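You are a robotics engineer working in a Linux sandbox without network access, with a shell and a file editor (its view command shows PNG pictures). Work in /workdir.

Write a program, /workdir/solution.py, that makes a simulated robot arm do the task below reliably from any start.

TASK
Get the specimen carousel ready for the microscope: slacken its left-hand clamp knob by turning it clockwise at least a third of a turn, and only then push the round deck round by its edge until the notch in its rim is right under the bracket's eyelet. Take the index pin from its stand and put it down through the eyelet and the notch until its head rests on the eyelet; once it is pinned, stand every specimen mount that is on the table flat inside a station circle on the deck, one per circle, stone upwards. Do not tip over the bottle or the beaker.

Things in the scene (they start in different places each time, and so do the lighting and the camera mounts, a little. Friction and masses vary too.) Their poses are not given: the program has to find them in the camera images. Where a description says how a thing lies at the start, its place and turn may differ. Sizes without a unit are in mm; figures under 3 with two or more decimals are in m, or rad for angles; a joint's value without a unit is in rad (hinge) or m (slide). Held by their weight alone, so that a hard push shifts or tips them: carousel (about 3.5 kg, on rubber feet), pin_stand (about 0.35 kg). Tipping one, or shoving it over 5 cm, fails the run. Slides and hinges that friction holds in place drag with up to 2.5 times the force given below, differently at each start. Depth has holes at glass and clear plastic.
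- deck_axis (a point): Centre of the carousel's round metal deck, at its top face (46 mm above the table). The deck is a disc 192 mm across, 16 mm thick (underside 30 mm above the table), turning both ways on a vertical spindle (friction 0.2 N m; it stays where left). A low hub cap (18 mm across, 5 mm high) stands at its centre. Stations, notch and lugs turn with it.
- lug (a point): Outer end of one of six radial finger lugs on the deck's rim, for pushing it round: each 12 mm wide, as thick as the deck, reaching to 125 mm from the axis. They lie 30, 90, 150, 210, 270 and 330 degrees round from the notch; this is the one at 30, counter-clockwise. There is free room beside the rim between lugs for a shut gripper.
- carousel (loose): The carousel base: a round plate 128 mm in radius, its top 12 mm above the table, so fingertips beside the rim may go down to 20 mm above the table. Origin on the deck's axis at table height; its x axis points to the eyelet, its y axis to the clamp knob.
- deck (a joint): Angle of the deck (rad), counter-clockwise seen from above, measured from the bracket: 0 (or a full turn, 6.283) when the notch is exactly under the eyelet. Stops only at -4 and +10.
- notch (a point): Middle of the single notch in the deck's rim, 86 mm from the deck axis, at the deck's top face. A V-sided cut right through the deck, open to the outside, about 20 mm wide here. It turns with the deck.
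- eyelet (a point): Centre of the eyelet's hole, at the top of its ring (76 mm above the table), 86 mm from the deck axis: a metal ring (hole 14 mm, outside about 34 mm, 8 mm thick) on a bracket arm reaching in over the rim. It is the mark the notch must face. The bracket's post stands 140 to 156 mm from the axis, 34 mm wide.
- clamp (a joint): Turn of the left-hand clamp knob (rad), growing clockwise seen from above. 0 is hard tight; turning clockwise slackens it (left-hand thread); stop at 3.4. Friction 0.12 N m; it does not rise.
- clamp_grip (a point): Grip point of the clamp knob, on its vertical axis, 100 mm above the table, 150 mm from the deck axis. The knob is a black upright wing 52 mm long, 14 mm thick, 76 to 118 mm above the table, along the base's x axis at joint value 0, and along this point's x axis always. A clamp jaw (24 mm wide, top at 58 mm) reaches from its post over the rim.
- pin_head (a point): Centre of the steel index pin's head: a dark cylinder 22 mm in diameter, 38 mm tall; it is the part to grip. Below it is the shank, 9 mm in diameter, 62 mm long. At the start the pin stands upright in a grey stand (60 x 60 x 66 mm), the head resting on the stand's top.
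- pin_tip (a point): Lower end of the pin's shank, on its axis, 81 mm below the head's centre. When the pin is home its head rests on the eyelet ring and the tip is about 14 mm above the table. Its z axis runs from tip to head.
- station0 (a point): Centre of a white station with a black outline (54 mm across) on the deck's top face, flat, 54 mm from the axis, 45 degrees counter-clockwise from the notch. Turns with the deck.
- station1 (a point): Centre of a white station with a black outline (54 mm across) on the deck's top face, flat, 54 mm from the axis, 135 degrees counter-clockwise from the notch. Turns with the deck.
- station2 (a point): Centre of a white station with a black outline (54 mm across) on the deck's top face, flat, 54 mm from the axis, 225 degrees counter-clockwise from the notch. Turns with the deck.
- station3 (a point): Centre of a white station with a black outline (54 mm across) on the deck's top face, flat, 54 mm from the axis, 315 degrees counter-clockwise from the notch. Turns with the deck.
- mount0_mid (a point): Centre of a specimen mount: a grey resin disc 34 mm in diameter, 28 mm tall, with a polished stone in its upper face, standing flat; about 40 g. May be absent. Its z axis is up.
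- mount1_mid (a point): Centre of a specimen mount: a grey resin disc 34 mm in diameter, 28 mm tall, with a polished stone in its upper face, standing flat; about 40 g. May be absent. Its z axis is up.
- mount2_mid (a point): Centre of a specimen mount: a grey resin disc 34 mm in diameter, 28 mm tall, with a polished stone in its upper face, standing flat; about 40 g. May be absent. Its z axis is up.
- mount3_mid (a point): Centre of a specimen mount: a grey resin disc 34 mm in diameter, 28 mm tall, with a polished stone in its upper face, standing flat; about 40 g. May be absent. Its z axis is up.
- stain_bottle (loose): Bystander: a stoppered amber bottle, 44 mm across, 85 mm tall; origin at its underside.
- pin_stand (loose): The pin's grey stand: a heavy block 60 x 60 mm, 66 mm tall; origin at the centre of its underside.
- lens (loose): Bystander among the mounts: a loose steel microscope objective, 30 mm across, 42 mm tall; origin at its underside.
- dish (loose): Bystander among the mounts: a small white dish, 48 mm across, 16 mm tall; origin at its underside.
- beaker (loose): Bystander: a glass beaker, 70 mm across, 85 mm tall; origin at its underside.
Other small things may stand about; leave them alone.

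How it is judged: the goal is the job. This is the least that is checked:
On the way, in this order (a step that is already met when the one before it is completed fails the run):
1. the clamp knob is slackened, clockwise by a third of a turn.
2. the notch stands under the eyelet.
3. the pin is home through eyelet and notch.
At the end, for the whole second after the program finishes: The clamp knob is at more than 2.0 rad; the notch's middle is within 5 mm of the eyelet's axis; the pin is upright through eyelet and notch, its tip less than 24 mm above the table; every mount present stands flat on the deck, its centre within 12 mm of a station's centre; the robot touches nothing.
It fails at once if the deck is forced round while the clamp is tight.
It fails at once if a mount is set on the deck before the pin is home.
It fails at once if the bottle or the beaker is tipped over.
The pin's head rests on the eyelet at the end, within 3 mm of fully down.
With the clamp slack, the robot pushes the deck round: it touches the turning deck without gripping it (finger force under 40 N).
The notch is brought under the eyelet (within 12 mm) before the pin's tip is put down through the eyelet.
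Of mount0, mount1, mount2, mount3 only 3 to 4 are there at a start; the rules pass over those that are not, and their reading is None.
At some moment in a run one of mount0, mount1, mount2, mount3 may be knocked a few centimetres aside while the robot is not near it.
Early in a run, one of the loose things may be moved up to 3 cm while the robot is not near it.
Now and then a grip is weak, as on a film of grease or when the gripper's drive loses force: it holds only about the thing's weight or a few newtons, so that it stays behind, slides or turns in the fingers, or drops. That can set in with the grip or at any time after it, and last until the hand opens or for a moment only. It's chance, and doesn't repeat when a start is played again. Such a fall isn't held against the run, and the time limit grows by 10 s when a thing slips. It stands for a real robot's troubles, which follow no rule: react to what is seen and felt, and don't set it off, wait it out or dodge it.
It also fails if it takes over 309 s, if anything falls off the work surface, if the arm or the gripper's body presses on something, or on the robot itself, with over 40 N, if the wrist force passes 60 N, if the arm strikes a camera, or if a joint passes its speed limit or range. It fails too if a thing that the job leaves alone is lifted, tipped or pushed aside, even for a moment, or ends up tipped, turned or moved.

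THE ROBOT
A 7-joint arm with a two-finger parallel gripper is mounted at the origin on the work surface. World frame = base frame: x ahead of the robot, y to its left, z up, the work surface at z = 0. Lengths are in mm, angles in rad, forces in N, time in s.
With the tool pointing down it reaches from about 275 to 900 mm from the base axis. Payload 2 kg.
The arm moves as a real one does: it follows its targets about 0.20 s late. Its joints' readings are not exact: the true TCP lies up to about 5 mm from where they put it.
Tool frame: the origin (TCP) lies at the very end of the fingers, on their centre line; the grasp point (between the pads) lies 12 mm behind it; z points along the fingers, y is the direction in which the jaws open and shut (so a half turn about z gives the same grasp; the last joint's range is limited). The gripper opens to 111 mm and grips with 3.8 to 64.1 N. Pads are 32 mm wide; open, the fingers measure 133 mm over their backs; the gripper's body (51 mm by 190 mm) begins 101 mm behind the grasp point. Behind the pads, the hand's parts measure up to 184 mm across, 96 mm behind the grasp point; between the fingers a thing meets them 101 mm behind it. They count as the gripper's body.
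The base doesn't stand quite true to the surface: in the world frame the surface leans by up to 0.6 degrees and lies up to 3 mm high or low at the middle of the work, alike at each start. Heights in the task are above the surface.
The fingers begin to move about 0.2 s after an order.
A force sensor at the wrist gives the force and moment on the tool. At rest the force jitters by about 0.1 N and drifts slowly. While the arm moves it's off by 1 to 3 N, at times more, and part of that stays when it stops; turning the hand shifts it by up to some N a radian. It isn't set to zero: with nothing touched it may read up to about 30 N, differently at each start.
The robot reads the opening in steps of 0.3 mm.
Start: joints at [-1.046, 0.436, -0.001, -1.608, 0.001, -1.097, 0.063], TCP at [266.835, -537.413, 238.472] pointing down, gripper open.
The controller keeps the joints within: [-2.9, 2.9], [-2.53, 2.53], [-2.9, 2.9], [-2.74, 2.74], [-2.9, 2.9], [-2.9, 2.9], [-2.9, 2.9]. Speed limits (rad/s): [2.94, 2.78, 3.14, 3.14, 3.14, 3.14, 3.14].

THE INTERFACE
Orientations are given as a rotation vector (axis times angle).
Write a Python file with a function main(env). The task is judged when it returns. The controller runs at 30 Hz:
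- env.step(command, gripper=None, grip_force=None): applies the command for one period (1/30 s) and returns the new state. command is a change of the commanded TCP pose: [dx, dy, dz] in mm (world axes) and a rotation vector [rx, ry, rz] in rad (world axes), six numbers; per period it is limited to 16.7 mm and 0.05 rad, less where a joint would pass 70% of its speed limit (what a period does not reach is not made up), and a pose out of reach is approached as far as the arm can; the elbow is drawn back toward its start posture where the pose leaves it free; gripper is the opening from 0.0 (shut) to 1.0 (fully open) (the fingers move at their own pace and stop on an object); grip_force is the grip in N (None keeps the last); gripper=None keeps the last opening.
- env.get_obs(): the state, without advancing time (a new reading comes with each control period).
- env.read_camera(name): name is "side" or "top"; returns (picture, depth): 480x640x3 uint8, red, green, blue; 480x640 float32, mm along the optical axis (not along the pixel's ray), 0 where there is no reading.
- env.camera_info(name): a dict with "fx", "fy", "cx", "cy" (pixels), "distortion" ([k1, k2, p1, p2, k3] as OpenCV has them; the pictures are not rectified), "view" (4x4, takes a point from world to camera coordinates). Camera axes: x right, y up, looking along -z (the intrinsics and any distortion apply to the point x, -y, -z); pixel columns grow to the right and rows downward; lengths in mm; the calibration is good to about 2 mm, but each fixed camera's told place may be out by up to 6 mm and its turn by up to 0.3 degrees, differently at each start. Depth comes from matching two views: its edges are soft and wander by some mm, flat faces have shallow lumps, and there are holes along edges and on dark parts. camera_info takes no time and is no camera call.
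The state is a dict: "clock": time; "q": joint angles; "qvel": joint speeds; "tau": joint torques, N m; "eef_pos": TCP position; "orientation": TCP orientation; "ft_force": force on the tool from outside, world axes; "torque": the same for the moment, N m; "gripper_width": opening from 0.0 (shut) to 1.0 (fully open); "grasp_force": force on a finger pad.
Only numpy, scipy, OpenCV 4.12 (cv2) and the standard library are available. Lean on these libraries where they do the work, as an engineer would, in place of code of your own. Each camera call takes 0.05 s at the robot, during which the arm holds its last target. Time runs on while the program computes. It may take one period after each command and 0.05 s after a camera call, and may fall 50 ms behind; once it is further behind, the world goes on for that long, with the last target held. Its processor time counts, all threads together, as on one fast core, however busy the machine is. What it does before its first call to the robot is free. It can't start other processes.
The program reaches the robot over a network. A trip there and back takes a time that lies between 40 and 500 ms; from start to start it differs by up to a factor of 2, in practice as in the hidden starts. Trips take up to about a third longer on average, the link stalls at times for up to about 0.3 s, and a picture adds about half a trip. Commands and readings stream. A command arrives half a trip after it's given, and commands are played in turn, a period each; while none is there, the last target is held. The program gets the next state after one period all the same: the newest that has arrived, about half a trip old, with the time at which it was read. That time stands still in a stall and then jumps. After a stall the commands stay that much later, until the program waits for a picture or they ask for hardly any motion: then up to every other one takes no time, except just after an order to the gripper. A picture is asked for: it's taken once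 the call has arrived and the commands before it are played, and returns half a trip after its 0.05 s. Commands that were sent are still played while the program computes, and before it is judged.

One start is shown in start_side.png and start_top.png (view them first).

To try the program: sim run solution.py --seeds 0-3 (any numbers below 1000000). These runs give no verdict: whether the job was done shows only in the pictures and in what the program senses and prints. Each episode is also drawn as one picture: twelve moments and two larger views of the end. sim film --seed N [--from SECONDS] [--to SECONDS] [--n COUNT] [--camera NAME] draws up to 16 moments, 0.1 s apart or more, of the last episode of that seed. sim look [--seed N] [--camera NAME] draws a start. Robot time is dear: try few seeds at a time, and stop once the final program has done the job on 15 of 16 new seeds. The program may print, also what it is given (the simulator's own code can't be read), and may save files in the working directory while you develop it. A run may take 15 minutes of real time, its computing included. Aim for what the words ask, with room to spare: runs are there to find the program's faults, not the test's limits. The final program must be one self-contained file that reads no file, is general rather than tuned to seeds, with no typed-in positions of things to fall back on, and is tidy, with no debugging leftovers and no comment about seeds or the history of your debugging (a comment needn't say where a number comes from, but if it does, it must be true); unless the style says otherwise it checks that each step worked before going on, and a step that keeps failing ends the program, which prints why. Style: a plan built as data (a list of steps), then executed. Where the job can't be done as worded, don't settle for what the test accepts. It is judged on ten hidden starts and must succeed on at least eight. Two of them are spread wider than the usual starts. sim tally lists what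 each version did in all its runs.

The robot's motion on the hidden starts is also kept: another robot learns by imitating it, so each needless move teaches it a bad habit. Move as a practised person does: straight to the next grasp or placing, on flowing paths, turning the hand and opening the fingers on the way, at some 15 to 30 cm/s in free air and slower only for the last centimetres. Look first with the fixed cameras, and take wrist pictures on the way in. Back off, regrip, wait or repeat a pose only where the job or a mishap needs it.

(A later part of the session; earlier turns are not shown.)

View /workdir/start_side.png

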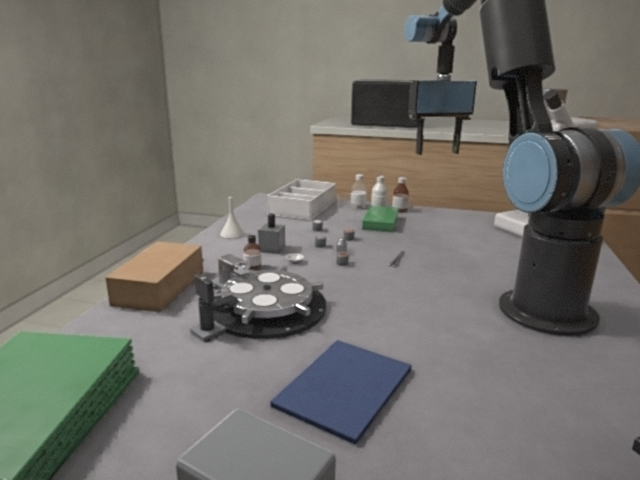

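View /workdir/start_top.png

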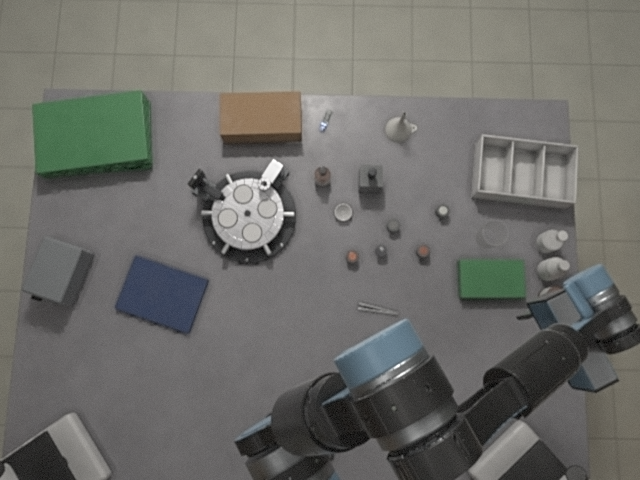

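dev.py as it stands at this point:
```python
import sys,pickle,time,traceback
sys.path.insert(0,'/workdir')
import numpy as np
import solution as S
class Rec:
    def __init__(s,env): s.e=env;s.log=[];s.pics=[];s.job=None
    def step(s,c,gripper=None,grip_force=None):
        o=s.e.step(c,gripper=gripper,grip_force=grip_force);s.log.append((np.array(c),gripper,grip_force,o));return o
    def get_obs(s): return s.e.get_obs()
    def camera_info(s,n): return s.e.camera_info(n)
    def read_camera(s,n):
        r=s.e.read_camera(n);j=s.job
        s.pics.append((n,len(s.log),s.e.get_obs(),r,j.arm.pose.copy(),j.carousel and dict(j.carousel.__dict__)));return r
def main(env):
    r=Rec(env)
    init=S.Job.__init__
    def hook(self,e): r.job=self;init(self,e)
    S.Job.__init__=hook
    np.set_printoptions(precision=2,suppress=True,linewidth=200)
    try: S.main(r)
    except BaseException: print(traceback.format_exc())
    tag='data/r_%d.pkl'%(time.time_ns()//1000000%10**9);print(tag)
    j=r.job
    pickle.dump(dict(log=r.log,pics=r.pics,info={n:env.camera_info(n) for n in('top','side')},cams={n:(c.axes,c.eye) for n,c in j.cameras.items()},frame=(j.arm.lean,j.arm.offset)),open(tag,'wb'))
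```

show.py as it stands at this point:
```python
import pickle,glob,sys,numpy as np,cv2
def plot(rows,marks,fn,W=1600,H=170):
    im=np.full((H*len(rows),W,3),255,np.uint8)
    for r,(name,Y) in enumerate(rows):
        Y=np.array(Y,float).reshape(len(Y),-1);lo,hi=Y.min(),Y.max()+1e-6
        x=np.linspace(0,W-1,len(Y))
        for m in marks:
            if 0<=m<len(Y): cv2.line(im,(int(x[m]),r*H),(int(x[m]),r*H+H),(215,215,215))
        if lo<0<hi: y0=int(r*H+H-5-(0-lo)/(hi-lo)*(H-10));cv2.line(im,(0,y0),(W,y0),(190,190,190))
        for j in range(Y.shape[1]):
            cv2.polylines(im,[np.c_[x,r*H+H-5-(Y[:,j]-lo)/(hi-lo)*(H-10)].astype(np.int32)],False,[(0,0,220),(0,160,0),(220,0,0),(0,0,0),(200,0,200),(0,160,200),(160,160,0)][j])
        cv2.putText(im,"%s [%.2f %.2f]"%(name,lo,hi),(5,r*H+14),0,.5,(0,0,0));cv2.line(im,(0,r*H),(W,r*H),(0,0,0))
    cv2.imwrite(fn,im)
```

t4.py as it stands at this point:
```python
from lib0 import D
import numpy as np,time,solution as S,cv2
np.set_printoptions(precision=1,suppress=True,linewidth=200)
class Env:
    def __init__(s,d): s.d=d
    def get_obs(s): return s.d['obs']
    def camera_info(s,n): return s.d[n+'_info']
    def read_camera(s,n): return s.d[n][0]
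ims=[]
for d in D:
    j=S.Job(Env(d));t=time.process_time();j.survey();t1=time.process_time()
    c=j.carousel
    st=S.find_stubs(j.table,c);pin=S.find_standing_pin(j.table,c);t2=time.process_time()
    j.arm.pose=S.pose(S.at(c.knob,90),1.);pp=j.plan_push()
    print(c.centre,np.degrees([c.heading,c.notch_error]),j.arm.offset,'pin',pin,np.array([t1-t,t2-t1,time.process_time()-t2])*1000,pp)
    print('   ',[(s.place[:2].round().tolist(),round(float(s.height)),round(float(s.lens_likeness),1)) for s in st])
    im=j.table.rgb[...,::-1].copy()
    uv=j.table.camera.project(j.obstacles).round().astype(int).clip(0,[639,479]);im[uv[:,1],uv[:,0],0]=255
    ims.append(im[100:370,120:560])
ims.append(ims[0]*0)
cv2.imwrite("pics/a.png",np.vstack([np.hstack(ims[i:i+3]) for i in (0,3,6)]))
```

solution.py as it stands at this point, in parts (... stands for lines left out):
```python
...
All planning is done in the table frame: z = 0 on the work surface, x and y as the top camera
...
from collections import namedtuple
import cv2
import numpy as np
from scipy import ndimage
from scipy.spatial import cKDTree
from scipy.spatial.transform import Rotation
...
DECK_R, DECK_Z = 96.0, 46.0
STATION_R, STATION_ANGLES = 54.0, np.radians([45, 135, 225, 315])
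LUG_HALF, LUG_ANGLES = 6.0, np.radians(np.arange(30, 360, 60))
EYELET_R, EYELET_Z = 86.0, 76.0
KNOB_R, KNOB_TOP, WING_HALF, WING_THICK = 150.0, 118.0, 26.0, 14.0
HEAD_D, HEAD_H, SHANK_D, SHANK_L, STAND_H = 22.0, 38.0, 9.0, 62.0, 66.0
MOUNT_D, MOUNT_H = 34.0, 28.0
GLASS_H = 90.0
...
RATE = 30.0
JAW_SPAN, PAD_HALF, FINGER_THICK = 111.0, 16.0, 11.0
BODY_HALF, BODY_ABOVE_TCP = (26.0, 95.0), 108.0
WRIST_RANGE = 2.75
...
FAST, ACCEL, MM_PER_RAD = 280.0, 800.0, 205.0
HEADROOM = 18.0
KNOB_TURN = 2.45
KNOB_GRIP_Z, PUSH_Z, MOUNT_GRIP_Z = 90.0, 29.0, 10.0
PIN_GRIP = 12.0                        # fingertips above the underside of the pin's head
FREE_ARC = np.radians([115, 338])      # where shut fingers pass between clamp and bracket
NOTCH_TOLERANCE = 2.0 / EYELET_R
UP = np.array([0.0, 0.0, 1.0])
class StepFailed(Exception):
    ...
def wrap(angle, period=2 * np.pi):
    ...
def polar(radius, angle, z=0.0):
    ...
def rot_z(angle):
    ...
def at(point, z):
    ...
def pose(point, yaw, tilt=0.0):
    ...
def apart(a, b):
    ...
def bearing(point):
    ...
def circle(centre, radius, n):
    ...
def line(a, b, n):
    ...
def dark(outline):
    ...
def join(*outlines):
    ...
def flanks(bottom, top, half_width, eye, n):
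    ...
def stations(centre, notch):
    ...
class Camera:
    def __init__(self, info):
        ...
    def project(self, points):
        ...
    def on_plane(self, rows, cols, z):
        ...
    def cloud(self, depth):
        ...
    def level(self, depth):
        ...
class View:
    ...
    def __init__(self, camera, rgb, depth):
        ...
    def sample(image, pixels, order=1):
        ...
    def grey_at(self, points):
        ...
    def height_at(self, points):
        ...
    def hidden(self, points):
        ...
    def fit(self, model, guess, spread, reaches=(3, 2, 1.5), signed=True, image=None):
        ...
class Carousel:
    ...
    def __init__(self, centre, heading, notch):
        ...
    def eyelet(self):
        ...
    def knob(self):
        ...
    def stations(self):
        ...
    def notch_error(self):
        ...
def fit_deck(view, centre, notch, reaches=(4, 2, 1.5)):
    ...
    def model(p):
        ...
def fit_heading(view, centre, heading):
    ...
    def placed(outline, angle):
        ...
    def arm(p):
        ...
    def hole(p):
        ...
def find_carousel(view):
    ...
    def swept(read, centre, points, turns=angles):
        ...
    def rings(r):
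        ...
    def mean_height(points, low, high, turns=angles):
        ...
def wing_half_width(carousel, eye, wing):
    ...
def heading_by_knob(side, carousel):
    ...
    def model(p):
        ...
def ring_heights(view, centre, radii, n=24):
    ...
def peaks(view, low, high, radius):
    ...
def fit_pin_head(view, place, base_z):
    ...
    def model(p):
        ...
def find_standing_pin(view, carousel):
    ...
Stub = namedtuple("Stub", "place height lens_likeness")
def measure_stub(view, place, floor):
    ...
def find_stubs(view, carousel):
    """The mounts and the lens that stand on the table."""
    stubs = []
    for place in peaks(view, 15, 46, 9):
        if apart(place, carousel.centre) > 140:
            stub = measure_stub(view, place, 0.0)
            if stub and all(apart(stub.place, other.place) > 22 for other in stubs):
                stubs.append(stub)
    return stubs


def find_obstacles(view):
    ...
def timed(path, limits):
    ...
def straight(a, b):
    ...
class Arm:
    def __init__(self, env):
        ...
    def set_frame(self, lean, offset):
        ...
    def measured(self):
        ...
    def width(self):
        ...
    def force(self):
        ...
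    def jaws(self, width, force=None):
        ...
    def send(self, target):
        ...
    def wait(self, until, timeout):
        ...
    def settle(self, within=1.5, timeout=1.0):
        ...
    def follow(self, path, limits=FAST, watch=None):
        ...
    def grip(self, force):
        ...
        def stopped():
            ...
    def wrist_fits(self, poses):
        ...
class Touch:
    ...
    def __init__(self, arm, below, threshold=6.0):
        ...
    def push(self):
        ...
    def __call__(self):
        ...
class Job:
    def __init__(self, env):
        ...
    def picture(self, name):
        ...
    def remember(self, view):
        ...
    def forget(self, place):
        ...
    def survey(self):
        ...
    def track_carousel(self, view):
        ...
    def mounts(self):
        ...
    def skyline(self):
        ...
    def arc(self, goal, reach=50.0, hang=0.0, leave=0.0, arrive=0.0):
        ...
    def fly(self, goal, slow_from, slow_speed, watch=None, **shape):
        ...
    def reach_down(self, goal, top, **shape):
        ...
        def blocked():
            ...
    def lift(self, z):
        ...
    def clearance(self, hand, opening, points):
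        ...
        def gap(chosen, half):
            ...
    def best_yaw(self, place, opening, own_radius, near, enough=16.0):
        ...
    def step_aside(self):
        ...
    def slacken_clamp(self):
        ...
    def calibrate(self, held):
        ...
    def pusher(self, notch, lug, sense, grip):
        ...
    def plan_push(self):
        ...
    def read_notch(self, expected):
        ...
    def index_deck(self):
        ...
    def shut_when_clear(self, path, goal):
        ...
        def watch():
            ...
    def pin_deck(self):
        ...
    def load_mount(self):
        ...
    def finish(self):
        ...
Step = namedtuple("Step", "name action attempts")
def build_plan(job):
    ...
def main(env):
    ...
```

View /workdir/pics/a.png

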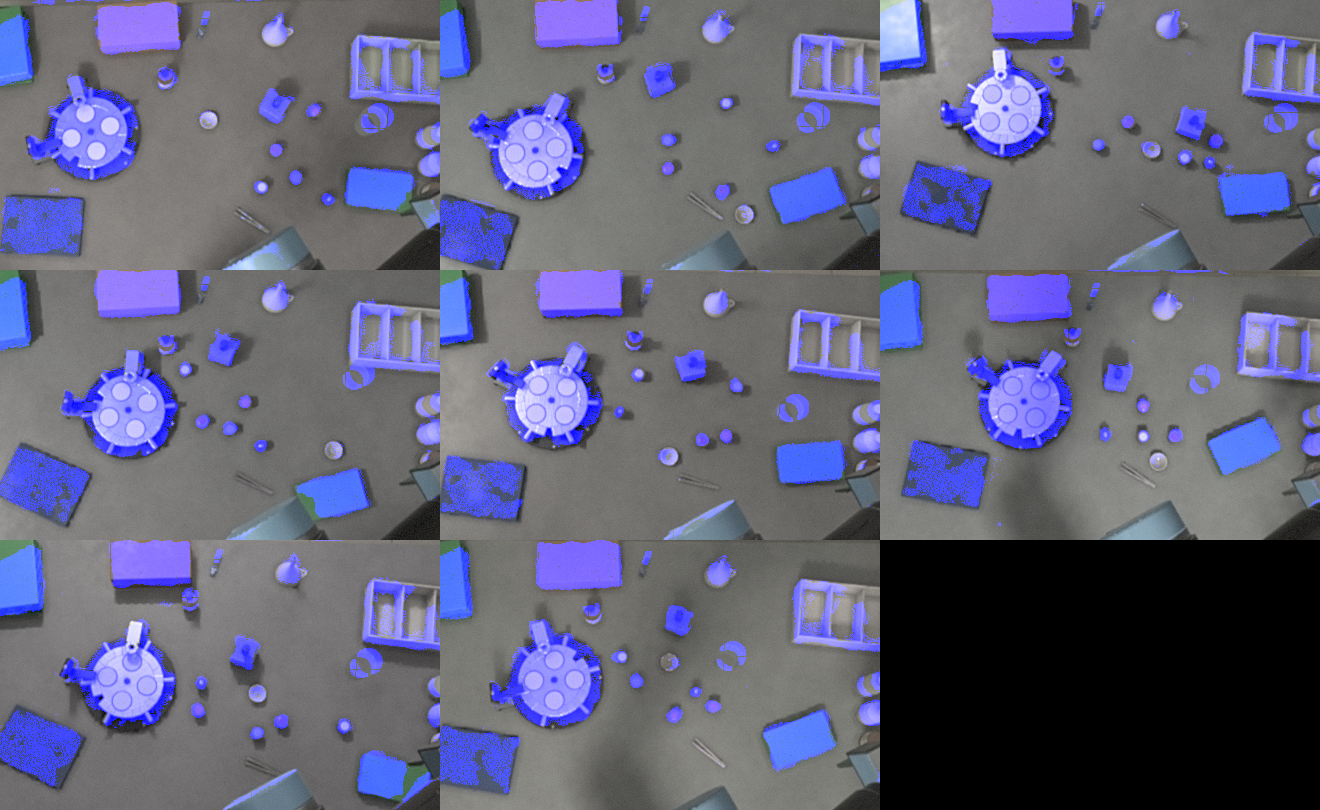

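```bash
cd /workdir; python3 - <<'E'
s=open('solution.py').read()
s=s.replace('''    stubs = []
    for place in peaks(view, 15, 46, 9):
        if apart(place, carousel.centre) > 140:
''','''    raised = cv2.medianBlur(np.nan_to_num(view.height), 3) > 14
    _, labels, sizes, _ = cv2.connectedComponentsWithStats(raised.astype(np.uint8))
    extent = sizes[:, 2:4].max(1) * view.camera.eye[2] / view.camera.focal[0]
    stubs = []
    for place in peaks(view, 15, 46, 9):
        part_of_something = extent[view.sample(labels, view.camera.project(place[None]), 0)[0]] > 150
        if apart(place, carousel.centre) > (200 if part_of_something else 140) and part_of_something:
            continue
        if apart(place, carousel.centre) > 140:
''')
open('solution.py','w').write(s)
E
sim run dev.py --seeds 0-1
```

```text
seed 0: ran (58.84 s, 0.16 s of it while the program computed)
  peaks (forces smoothed over 0.04 s; joint_speed as a share of its limit): {'wrist_N': 31.52, 'joint_speed': 0.39}
  printed:
       0.0 s  survey the table: done
    calib [-1.45  1.04] 0.05 2.4361181979457838
       9.8 s  slacken the clamp: done
    push 1 103.07617229013694 270.0 (16.0, 114.0, -7.853981633974483)
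    notch top 359.1942350160132 0.5 [ 0.08 -0.35  0.  ]
      14.5 s  push the notch under the eyelet: done
    pin grip 21.385321100917434 [ 0.2  -0.44 -0.75]
    pin stop True [ 0.04 -0.1   1.2   0.    0.  ] [ 0.07 -0.07  1.59]
      26.5 s  pin the deck: done
    mounts [(array([ 636., -282.]), np.float64(-0.6)), (array([ 535., -124.]), np.float64(-1.4)), (array([ 460., -123.]), np.float64(-5.8)), (array([ 400., -265.]), np.float64(-6.3))] [ 517.33 -399.17    0.  ]
    mount grip 33.60550458715596 [ 0.22 -0.56 -1.33]
    mount stop True [ 0.7 -0.8  3.6] [-2.8 -1.9 33.7] 33.60550458715596
      33.2 s  load mount 1: done
    mounts [(array([ 636., -282.]), np.float64(0.9)), (array([ 461., -123.]), np.float64(-6.1)), (array([ 400., -265.]), np.float64(-6.3))] [ 517.4  -399.18    0.  ]
    mount grip 33.60550458715596 [ 0.2  -0.31 -0.98]
    mount stop True [0.1 0.1 1. ] [ 0.1 -0.   1.8] 33.94495412844037
      40.3 s  load mount 2: done
    mounts [(array([ 636., -282.]), np.float64(-1.3)), (array([ 400., -266.]), np.float64(-6.5))] [ 520.36 -402.86    0.  ]
    mount grip 33.60550458715596 [ 0.21 -0.6  -1.41]
    mount stop True [ 0.5 -0.8  4.1] [-2.3 -3.9 30.7] 33.60550458715596
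      47.8 s  load mount 3: done
    mounts [(array([ 636., -282.]), np.float64(-1.0))] [ 516.19 -405.42    0.  ]
    mount grip 33.60550458715596 [-0.11 -0.71 -1.61]
    mount stop True [ 0.5 -1.4  2.6] [-2.3 -2.5 28. ] 33.60550458715596
      55.1 s  load mount 4: done
    seat 1 (array([3.3, 1.5, 0. ]), np.float32(30.0178))
    seat 0 (array([ 1.8, -2.3,  0. ]), np.float32(26.244484))
    seat 2 None
    seat 3 (array([ 1. , -0.7,  0. ]), np.float32(24.038193))
      57.4 s  withdraw and inspect: done
    data/r_215759097.pkl
seed 1: ran (60.23 s, 0.17 s of it while the program computed)
  peaks (forces smoothed over 0.04 s; joint_speed as a share of its limit): {'wrist_N': 32.86, 'joint_speed': 0.4}
  printed:
       0.0 s  survey the table: done
    calib [ 4.43 -3.64] 0.06 2.43431630606485
       9.3 s  slacken the clamp: done
    push -1 -134.32344263588786 150.0 (16.0, 114.0, -4.71238898038469)
    notch top 0.2432170107406747 0.6875 [0.13 0.28 0.  ]
      14.8 s  push the notch under the eyelet: done
    pin grip 21.385321100917434 [ 0.27 -0.45 -0.91]
    pin stop True [ 0.03 -0.11  4.75 -0.    0.  ] [-1.74  0.21 15.84]
      27.1 s  pin the deck: done
    mounts [(array([ 606., -344.]), np.float64(-5.6)), (array([ 500., -236.]), np.float64(-6.2)), (array([ 427., -287.]), np.float64(-1.9)), (array([ 402., -194.]), np.float64(1.8))] [ 366.59 -365.86    0.  ]
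    mount grip 33.60550458715596 [-0.74 -0.38 -1.  ]
    mount stop True [ 0.5 -0.5  4.5] [-5.5 -1.4 30.3] 33.60550458715596
      34.5 s  load mount 1: done
    mounts [(array([ 607., -344.]), np.float64(-6.6)), (array([ 500., -236.]), np.float64(-6.4)), (array([ 426., -287.]), np.float64(-2.4))] [ 367.6  -367.93    0.  ]
    mount grip 33.60550458715596 [-0.1  -0.86 -0.71]
    mount stop True [ 0.5 -0.6  4. ] [-4.2 -1.5 29.7] 33.60550458715596
      42.0 s  load mount 2: done
    mounts [(array([ 605., -344.]), np.float64(-5.8)), (array([ 390., -224.]), np.float64(-1.3))] [ 365.86 -368.8     0.  ]
    mount grip 33.60550458715596 [ 0.29 -0.49 -0.94]
    mount stop True [ 0.5 -0.7  5. ] [-4.2 -0.7 24.5] 33.60550458715596
      49.0 s  load mount 3: done
    mounts [(array([ 607., -343.]), np.float64(-6.5))] [ 366.68 -364.69    0.  ]
    mount grip 33.60550458715596 [-0.1  -0.64 -0.97]
    mount stop True [ 0.4 -0.4  2.6] [-3.7  0.4 30.9] 33.60550458715596
      56.9 s  load mount 4: done
    seat 0 (array([-1.7, -1.6,  0. ]), np.float32(26.530159))
    seat 1 (array([-2.5, -2.3,  0. ]), np.float32(30.694923))
    seat 3 (array([-4.3, -2.1,  0. ]), np.float32(23.983307))
    seat 2 (array([-4.3, -1.6,  0. ]), np.float32(30.862816))
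      58.8 s  withdraw and inspect: done
    data/r_215752748.pkl
seed 0 drawn, picture: /workdir/pics/film_12_0.png
seed 1 drawn, picture: /workdir/pics/film_12_1.png
2 run
```

View /workdir/pics/film_12_0.png

```bash
cd /workdir; cat > lg.py <<'E'
from show import *
d=pickle.load(open(sys.argv[1],'rb'));L=d['log'];g=lambda k:np.array([l[3][k] for l in L])
t=g('clock');a,b=(float(sys.argv[2]),float(sys.argv[3])) if len(sys.argv)>2 else (0,999)
m=(t>=a)&(t<=b);s=np.argmax(m)
cmd=np.cumsum([l[0][:3] for l in L],0)+d['pics'][0][2]['eef_pos']
F=g('ft_force')-g('ft_force')[s]
plot([('z',np.c_[g('eef_pos')[:,2],cmd[:,2]][m]),('speed',np.c_[np.linalg.norm([l[0][:3] for l in L],axis=1)*30,np.linalg.norm([l[0][3:] for l in L],axis=1)*30*200][m]),('err',(g('eef_pos')-cmd).clip(-6,6)[m]),('F',F[m]),('w,gf',np.c_[g('gripper_width')*111,g('grasp_force')][m]),('q',g('q')[m])],[p[1]-s for p in d['pics']],'pics/a.png')
E
cat > pp.py <<'E'
import pickle,sys,cv2,numpy as np
d=pickle.load(open(sys.argv[1],'rb'))
idx=[int(x) for x in sys.argv[2:]] or range(len(d['pics']))
ims=[]
for i in idx:
    p=d['pics'][i];im=p[3][0][...,::-1];im=(im[100:400,130:530] if p[0]=='top' else im[110:410,90:490]).copy()
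    cv2.putText(im,"%d %.1f"%(i,p[2]['clock']),(5,15),0,.5,(0,255,255));ims.append(im)
ims+= [ims[0]*0]*(-len(ims)%4)
cv2.imwrite('pics/b.png',np.vstack([np.hstack(ims[i:i+4]) for i in range(0,len(ims),4)]))
E
python3 lg.py data/r_215752748.pkl 0 42; python3 pp.py data/r_215752748.pkl
```

View /workdir/pics/a.png

View /workdir/pics/b.png

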